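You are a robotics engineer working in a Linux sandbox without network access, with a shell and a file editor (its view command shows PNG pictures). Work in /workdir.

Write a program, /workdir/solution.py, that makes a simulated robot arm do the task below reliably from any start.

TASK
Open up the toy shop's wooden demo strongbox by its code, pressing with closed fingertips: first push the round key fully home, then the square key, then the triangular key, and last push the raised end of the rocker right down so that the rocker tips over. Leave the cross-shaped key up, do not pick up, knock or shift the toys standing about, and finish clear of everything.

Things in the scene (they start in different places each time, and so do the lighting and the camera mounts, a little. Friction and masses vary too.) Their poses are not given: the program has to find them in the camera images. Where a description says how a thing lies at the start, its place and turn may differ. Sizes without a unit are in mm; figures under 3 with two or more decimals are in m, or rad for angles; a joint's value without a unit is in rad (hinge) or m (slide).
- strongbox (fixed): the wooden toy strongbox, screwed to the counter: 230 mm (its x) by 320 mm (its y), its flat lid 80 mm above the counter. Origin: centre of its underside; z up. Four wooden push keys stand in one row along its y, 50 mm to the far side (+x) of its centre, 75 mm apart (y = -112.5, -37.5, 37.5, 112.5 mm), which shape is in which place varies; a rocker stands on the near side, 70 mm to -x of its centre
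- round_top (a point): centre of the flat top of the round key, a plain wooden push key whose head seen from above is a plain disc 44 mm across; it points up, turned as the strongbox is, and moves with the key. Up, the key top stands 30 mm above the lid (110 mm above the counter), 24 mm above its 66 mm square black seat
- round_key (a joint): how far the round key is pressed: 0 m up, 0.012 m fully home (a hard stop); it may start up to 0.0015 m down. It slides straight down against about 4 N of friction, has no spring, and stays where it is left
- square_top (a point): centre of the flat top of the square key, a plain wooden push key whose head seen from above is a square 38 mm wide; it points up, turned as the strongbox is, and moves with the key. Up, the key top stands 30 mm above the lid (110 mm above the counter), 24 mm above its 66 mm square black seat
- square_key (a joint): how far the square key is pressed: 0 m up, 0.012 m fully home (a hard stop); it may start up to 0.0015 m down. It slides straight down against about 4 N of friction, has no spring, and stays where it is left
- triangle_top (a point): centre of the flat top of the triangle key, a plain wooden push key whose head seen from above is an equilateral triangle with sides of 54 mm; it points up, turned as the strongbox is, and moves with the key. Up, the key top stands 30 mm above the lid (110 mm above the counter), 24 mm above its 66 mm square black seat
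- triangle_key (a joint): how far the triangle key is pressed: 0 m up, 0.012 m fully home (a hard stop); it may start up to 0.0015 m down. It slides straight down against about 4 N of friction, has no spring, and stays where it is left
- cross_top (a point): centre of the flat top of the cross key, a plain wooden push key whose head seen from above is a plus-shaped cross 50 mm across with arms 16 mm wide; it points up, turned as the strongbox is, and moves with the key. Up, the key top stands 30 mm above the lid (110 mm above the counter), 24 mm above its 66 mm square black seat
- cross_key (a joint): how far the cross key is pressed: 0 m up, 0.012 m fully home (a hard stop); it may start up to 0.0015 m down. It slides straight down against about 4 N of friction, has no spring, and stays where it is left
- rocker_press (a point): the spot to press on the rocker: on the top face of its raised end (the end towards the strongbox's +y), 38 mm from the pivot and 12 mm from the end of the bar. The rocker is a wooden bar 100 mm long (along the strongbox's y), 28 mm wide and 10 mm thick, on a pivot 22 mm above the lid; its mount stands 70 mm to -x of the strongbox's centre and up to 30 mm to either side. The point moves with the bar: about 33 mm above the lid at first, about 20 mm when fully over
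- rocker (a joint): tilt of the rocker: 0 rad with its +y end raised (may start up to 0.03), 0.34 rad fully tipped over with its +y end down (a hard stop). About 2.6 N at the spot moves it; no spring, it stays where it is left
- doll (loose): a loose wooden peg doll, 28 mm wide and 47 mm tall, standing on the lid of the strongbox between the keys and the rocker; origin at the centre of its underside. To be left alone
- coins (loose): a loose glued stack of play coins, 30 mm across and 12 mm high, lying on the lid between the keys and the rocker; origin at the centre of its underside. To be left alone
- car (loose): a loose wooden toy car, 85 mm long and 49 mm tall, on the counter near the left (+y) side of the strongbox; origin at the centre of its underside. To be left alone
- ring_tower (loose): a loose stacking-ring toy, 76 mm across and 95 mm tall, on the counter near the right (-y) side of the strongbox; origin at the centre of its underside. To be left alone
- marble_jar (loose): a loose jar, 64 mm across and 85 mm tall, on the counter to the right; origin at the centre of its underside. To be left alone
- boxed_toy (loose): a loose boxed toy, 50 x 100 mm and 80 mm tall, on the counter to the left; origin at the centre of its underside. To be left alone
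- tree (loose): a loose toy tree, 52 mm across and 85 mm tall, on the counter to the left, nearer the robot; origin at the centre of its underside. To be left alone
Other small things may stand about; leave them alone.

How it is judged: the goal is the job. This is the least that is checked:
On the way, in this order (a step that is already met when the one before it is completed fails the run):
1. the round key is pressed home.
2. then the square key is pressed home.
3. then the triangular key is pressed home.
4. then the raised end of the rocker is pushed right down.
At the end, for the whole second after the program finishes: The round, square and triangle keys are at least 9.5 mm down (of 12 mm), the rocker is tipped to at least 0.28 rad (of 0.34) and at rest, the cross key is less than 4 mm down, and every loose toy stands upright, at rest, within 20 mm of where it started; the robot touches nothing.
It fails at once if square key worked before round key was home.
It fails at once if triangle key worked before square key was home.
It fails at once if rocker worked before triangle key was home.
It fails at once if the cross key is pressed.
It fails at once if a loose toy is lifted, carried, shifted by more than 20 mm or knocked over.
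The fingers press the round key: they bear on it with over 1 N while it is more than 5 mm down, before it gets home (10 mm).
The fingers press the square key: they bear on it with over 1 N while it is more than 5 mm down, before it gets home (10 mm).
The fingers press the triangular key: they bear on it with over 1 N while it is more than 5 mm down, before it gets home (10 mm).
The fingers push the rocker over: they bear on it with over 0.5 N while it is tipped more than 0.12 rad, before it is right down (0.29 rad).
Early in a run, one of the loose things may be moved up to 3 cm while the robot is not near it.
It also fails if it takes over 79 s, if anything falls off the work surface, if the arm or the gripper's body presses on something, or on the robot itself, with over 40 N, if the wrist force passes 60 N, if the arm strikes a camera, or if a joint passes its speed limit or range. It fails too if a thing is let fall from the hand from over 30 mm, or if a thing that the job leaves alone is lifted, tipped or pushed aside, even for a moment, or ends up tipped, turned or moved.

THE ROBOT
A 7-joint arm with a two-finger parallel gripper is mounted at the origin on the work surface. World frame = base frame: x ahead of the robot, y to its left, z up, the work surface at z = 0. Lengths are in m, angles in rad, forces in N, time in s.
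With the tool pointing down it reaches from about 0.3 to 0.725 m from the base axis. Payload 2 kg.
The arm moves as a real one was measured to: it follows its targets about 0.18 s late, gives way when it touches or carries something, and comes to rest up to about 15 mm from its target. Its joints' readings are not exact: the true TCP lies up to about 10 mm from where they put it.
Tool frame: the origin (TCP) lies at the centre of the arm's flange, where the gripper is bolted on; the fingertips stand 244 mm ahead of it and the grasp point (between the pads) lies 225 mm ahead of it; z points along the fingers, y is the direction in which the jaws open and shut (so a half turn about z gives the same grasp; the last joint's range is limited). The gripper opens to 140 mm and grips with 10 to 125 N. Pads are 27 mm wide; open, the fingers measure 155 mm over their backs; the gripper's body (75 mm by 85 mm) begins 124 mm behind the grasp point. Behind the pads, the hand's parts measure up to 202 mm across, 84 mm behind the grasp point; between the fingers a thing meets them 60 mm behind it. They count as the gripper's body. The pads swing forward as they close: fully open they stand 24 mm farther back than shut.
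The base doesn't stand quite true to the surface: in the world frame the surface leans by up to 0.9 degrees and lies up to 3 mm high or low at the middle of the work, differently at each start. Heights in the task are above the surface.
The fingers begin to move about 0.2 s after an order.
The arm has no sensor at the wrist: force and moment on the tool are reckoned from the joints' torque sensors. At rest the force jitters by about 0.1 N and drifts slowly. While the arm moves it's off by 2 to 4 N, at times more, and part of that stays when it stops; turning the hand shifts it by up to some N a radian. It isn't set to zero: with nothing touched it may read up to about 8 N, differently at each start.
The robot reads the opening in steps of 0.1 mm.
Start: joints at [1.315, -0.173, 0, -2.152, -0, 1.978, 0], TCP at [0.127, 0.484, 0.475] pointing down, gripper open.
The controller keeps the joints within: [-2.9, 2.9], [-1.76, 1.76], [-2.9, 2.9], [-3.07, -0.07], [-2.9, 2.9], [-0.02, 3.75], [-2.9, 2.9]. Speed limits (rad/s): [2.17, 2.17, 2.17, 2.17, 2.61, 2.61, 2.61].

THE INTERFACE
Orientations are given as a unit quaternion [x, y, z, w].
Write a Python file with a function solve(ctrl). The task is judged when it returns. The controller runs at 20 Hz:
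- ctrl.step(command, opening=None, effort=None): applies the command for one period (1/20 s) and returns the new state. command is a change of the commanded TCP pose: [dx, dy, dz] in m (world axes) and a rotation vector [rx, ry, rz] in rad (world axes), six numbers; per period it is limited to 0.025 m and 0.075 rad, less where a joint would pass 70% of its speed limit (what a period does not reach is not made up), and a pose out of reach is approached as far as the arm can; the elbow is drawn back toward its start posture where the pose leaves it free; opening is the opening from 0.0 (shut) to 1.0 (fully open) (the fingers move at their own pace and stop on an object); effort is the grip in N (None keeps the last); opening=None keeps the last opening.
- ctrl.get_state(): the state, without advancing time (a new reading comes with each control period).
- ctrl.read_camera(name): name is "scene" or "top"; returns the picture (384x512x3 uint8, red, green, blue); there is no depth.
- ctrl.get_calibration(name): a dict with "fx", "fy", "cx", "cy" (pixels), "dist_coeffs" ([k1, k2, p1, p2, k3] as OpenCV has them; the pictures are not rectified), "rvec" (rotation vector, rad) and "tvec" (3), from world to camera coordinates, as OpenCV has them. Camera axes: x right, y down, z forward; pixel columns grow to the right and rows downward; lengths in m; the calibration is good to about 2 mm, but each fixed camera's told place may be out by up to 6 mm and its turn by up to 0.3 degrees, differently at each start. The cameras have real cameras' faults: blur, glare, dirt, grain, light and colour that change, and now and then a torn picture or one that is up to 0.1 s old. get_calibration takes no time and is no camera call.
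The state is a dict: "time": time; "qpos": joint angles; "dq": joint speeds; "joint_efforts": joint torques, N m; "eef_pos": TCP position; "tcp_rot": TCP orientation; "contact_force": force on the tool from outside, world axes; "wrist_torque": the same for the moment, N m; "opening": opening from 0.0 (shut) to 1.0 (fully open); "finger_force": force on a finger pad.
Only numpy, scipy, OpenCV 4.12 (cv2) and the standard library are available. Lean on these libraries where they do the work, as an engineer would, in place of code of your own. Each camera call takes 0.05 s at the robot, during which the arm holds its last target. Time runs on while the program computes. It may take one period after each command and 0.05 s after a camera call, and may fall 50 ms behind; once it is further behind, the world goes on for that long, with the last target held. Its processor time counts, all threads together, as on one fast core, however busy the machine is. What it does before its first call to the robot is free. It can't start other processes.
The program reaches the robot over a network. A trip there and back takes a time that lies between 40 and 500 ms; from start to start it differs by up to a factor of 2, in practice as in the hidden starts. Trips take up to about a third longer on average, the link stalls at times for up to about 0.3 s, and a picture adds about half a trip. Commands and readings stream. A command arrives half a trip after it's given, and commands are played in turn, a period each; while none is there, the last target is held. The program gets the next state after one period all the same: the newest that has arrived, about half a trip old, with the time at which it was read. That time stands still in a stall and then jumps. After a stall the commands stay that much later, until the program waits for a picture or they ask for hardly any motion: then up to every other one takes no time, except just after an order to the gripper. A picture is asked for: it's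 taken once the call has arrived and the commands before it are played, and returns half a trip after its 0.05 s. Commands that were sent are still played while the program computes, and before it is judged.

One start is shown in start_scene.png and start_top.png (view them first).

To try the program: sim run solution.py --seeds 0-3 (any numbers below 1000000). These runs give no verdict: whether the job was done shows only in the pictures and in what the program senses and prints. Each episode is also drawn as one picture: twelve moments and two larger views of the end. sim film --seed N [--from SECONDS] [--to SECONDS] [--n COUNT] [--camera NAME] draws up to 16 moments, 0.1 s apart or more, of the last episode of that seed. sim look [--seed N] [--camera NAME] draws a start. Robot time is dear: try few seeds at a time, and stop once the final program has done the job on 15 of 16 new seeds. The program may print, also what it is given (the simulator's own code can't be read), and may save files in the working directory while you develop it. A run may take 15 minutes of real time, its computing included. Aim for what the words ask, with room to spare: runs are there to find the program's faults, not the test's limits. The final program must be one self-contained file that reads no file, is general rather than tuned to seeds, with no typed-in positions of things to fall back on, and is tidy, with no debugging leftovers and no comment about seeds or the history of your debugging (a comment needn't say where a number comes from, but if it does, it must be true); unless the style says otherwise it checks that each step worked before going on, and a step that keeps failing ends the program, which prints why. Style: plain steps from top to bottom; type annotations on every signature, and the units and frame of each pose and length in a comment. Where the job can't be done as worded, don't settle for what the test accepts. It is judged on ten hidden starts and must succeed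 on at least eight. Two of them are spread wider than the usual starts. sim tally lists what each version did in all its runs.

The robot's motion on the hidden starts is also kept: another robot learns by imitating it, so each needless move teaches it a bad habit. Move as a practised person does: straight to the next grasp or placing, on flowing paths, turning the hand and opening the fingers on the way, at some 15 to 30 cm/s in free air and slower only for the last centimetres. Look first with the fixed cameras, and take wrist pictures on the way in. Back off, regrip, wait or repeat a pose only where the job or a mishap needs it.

View /workdir/start_scene.png

View /workdir/start_top.png

```bash
cd /workdir; ls -la; sim --help; sim run --help; sim look --help; python3 -V; nproc
```

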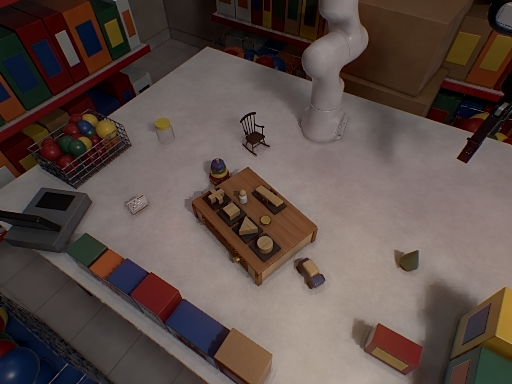

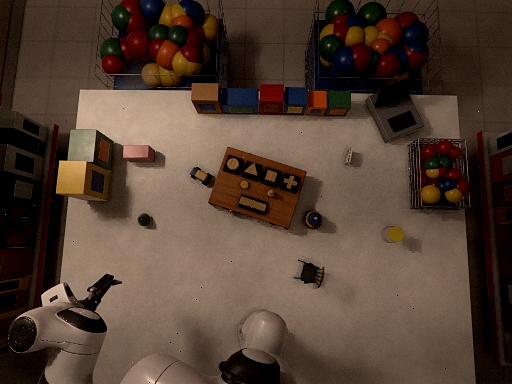

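```text
total 576
drwxr-xr-x  3 agent agent   4096 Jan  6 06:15 .
drwxr-xr-x 23 root  root    4096 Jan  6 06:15 ..
drwxr-xr-x  2 agent agent   4096 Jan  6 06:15 pics
-rw-r--r--  1 agent agent 263332 Jan  1  1970 start_scene.png
-rw-r--r--  1 agent agent 309357 Jan  1  1970 start_top.png
usage: sim [-h] {run,look,film,tally} ...

positional arguments:
  {run,look,film,tally}

options:
  -h, --help            show this help message and exit
usage: sim run [-h] [--seeds SEEDS] [--film] program

positional arguments:
  program

options:
  -h, --help     show this help message and exit
  --seeds SEEDS
  --film
usage: sim look [-h] [--seed SEED] [--camera CAMERA]

options:
  -h, --help       show this help message and exit
  --seed SEED
  --camera CAMERA
Python 3.13.15
4
```

```bash
cd /workdir; mkdir -p data; cat > grab.py <<'E'
import numpy as np, pickle, time, os
def solve(ctrl):
    d={'cal':{n:ctrl.get_calibration(n) for n in('scene','top')},'state':ctrl.get_state(),'img':{'scene':[],'top':[]}}
    for i in range(3):
        for n in('top','scene'):
            d['img'][n].append(ctrl.read_camera(n)); print(ctrl.get_state()['time'])
    print(d['cal'],d['state'])
    k=0
    while os.path.exists(f'/workdir/data/g{k}.pkl'):k+=1
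    pickle.dump(d,open(f'/workdir/data/g{k}.pkl','wb'))
E
time sim run grab.py --seeds 0-1; ls data pics; sim tally; time sim look --seed 5; ls pics
```

```text
seed 0: ran (3.66 s)
  peaks (forces smoothed over 0.04 s; joint_speed as a share of its limit): {'wrist_N': 0.07, 'joint_speed': 0.0}
  printed:
    0.2583
    0.6083
    1.0417
    1.4583
    1.85
    2.2333
    {'scene': {'fx': 330.72, 'fy': 330.72, 'cx': 251.74, 'cy': 197.9, 'dist_coeffs': array([0.05, 0.  , 0.  , 0.  , 0.  ]), 'rvec': array([ 1.25409768,  2.40799651, -0.80250405]), 'tvec': array([ 0.27232869, -0.26864347,  1.36454569])}, 'top': {'fx': 345.69066666666663, 'fy': 345.25333333333333, 'cx': 259.22266666666667, 'cy': 191.72933333333333, 'dist_coeffs': array([-0.0562 ,  0.06441,  0.0006 ,  0.00081, -0.02084]), 'rvec': array([ 2.13988294, -2.15662021,  0.13908042]), 'tvec': array([-0.00463137,  0.51399733,  1.29984421])}} {'time': 0.0, 'qpos': array([ 1.31498753e+00, -1.74128698e-01,  1.41892177e-05, -2.15065796e+00,
           -1.16893659e-07,  1.97806924e+00,  2.22520580e-05]), 'dq': array([-0.00177097, -0.00066472, -0.00155462,  0.00080309,  0.00125461,
            0.00192211,  0.00011713]), 'joint_efforts': array([ 8.34872717e-01, -2.74569770e+01,  6.03150463e-01,  2.45134603e+01,
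            1.09710580e+00,  2.08149536e+00, -2.09077762e-02]), 'eef_pos': array([0.12652118, 0.48378596, 0.47592444]), 'tcp_rot': array([ 7.91528644e-01,  6.11131584e-01,  6.10241551e-04, -4.69562510e-04]), 'contact_force': array([ 2.15674221,  2.40985927, -3.92581168]), 'wrist_torque': array([ 0.31398987, -0.54670768, -0.16398553]), 'finger_force': 0.0, 'opening': 1.0}
seed 1: ran (4.41 s)
  peaks (forces smoothed over 0.04 s; joint_speed as a share of its limit): {'wrist_N': 0.04, 'joint_speed': 0.0}
  printed:
    0.3583
    0.8417
    1.3917
    1.9167
    2.425
    2.9583
    {'scene': {'fx': 330.72, 'fy': 330.72, 'cx': 251.74, 'cy': 197.9, 'dist_coeffs': array([0.05, 0.  , 0.  , 0.  , 0.  ]), 'rvec': array([ 1.29502372,  2.35795282, -0.81588829]), 'tvec': array([ 0.24824061, -0.28362394,  1.33926366])}, 'top': {'fx': 345.69066666666663, 'fy': 345.25333333333333, 'cx': 259.22266666666667, 'cy': 191.72933333333333, 'dist_coeffs': array([-0.0562 ,  0.06441,  0.0006 ,  0.00081, -0.02084]), 'rvec': array([ 2.13075977, -2.17431612,  0.13986617]), 'tvec': array([0.01749228, 0.51019845, 1.32231504])}} {'time': 0.0, 'qpos': array([ 1.31500248e+00, -1.74107170e-01,  2.64612995e-06, -2.15066988e+00,
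            4.14748825e-06,  1.97811157e+00, -6.16885731e-06]), 'dq': array([-0.00153944, -0.00026849,  0.00155751,  0.00150278,  0.00089809,
            0.00211677,  0.00072435]), 'joint_efforts': array([ 2.07871003e-01, -2.53778648e+01,  4.29571054e-03,  2.49975004e+01,
            6.46999328e-01,  3.15535287e+00,  4.37505607e-04]), 'eef_pos': array([0.12652083, 0.48379166, 0.47591177]), 'tcp_rot': array([ 7.91519377e-01,  6.11143581e-01,  6.11956045e-04, -4.74611748e-04]), 'contact_force': array([-0.12057944, -3.5347051 , -1.04570765]), 'wrist_torque': array([-0.16731223,  0.04199975, -0.13906534]), 'finger_force': 0.0, 'opening': 1.0}
2 run
data:
g0.pkl
g1.pkl

pics:
version 1, grab.py: 2 runs, on seeds 0-1; peak wrist force 0 N, highest fall 0 mm, largest shift of a thing to be left alone 0 mm
The program as it stands hasn't run.
picture: /workdir/pics/look_1.png
look_1.png

real	0m11.875s
user	0m0.031s
sys	0m0.012s

real	0m3.492s
user	0m0.020s
sys	0m0.008s
```

```bash
cd /workdir; cat > v.py <<'E'
import pickle,cv2,numpy as np
rows=[]
for k in(0,1):
    d=pickle.load(open(f'data/g{k}.pkl','rb'));r=[]
    for n in('top','scene'):
        c=d['cal'][n];R=cv2.Rodrigues(c['rvec'])[0];print(n,-R.T@c['tvec'])
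        K=np.array([[c['fx'],0,c['cx']],[0,c['fy'],c['cy']],[0,0,1]])
        u=cv2.projectPoints(np.array([[.55,0,.08]]),c['rvec'],c['tvec'],K,c['dist_coeffs'])[0].ravel().astype(int)
        im=d['img'][n][0][u[1]-70:u[1]+70,u[0]-80:u[0]+80]
        r.append(cv2.resize(im,None,fx=5,fy=5,interpolation=cv2.INTER_CUBIC))
    rows.append(np.hstack(r))
cv2.imwrite('v.png',np.vstack(rows)[...,::-1])
E
python3 v.py; python3 -c "import cv2;print(cv2.imread('pics/look_1.png').shape)"
```

View /workdir/v.png

View /workdir/pics/look_1.png

```text
top [ 0.33349495 -0.01632537  1.35732246]
scene [1.01837935 0.35728446 0.91845983]
top [0.33274442 0.00671188 1.37781044]
scene [1.03174142 0.34424152 0.86758316]
(384, 512, 3)
```

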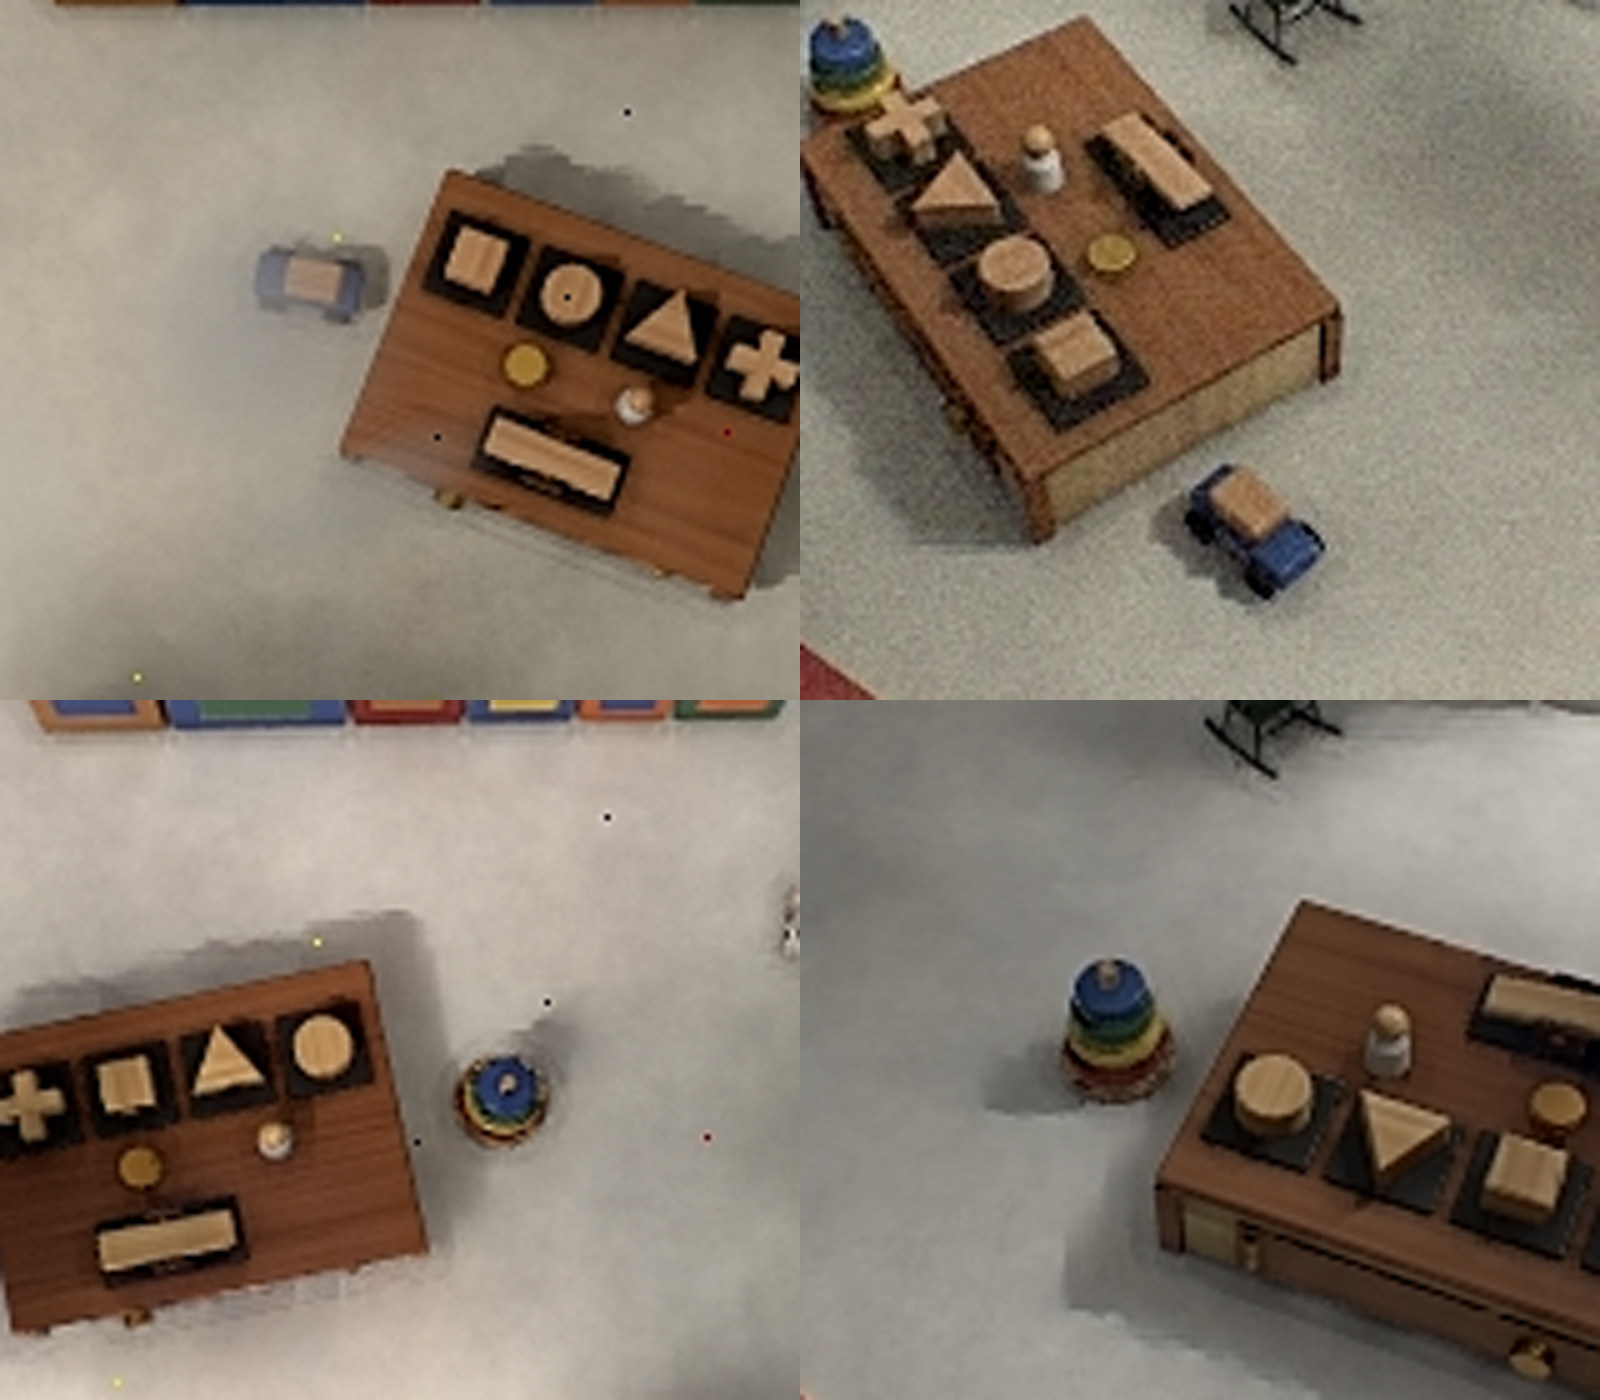

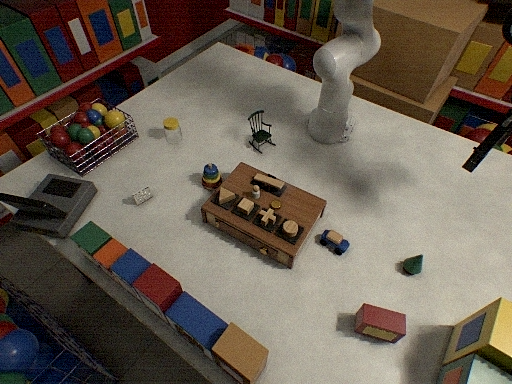

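```bash
cd /workdir; cat > vis.py <<'E'
from __future__ import annotations

from dataclasses import dataclass, replace

import cv2
import numpy as np
from scipy.optimize import linear_sum_assignment
from scipy.spatial.transform import Rotation

cv2.setNumThreads(1)

# ---- The strongbox. Lengths in m, box frame: origin under its centre, z up. ----
LID_SIZE = (0.230, 0.320)
LID_Z = 0.080
SEAT_SIDE = 0.066
SEAT_Z = 0.086
KEY_X = 0.050
KEY_YS = (-0.1125, -0.0375, 0.0375, 0.1125)
KEY_UP_Z = 0.110
KEY_TRAVEL = 0.012
ROCKER_X = -0.070
ROCKER_PIVOT_Z = 0.102
ROCKER_BAR = (0.028, 0.100, 0.010)
ROCKER_PLATE = (0.050, 0.112)
ROCKER_TILT = 0.17
CELL = 0.002
VIEW_HALF = (0.140, 0.190)


def rectangle(size_x: float, size_y: float) -> np.ndarray:
    return np.array([[1, 1], [-1, 1], [-1, -1], [1, -1]]) * [size_x / 2, size_y / 2]


def regular_polygon(radius: float, corners: int) -> np.ndarray:
    angles = np.arange(corners) * 2 * np.pi / corners
    return radius * np.column_stack([np.cos(angles), np.sin(angles)])


KEY_OUTLINES = {
    "round": regular_polygon(0.022, 20),
    "square": rectangle(0.038, 0.038),
    "triangle": regular_polygon(0.054 / np.sqrt(3), 3),
    "cross": 0.001 * np.array([[25, -8], [25, 8], [8, 8], [8, 25], [-8, 25], [-8, 8],
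                               [-25, 8], [-25, -8], [-8, -8], [-8, -25], [8, -25], [8, -8]]),
}
E
cat > t1.py <<'E'
import pickle,cv2,numpy as np,time
def rectify(img,c,x,y,yaw,z,half,cell):
    u=np.arange(-half[0],half[0]+1e-9,cell);v=np.arange(-half[1],half[1]+1e-9,cell)
    U,V=np.meshgrid(u,v)
    P=np.stack([x+U*np.cos(yaw)-V*np.sin(yaw),y+U*np.sin(yaw)+V*np.cos(yaw),U*0+z],-1)
    K=np.array([[c['fx'],0,c['cx']],[0,c['fy'],c['cy']],[0,0,1]])
    m=cv2.projectPoints(P.reshape(-1,3),c['rvec'],c['tvec'],K,c['dist_coeffs'])[0].reshape(*U.shape,2).astype('f4')
    return cv2.remap(img,m,None,cv2.INTER_CUBIC)
rows=[]
for k in(0,1):
    d=pickle.load(open(f'data/g{k}.pkl','rb'))
    rows.append(np.hstack([rectify(np.mean(d['img'][n],0).astype('u1'),d['cal'][n],.58,[-.09,.09][k],[-.37,.2][k],.084,(.2,.2),.0005) for n in('top','scene')]))
cv2.imwrite('v.png',np.vstack(rows)[...,::-1])
E
python3 t1.py; (for s in $(seq 10 33); do sim look --seed $s --camera top; done) | tail -3; ls pics
```

View /workdir/v.png

```text
picture: /workdir/pics/look_23.png
picture: /workdir/pics/look_24.png
picture: /workdir/pics/look_25.png
look_1.png
look_10.png
look_11.png
look_12.png
look_13.png
look_14.png
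look_15.png
look_16.png
look_17.png
look_18.png
look_19.png
look_2.png
look_20.png
look_21.png
look_22.png
look_23.png
look_24.png
look_25.png
look_3.png
look_4.png
look_5.png
look_6.png
look_7.png
look_8.png
look_9.png
```

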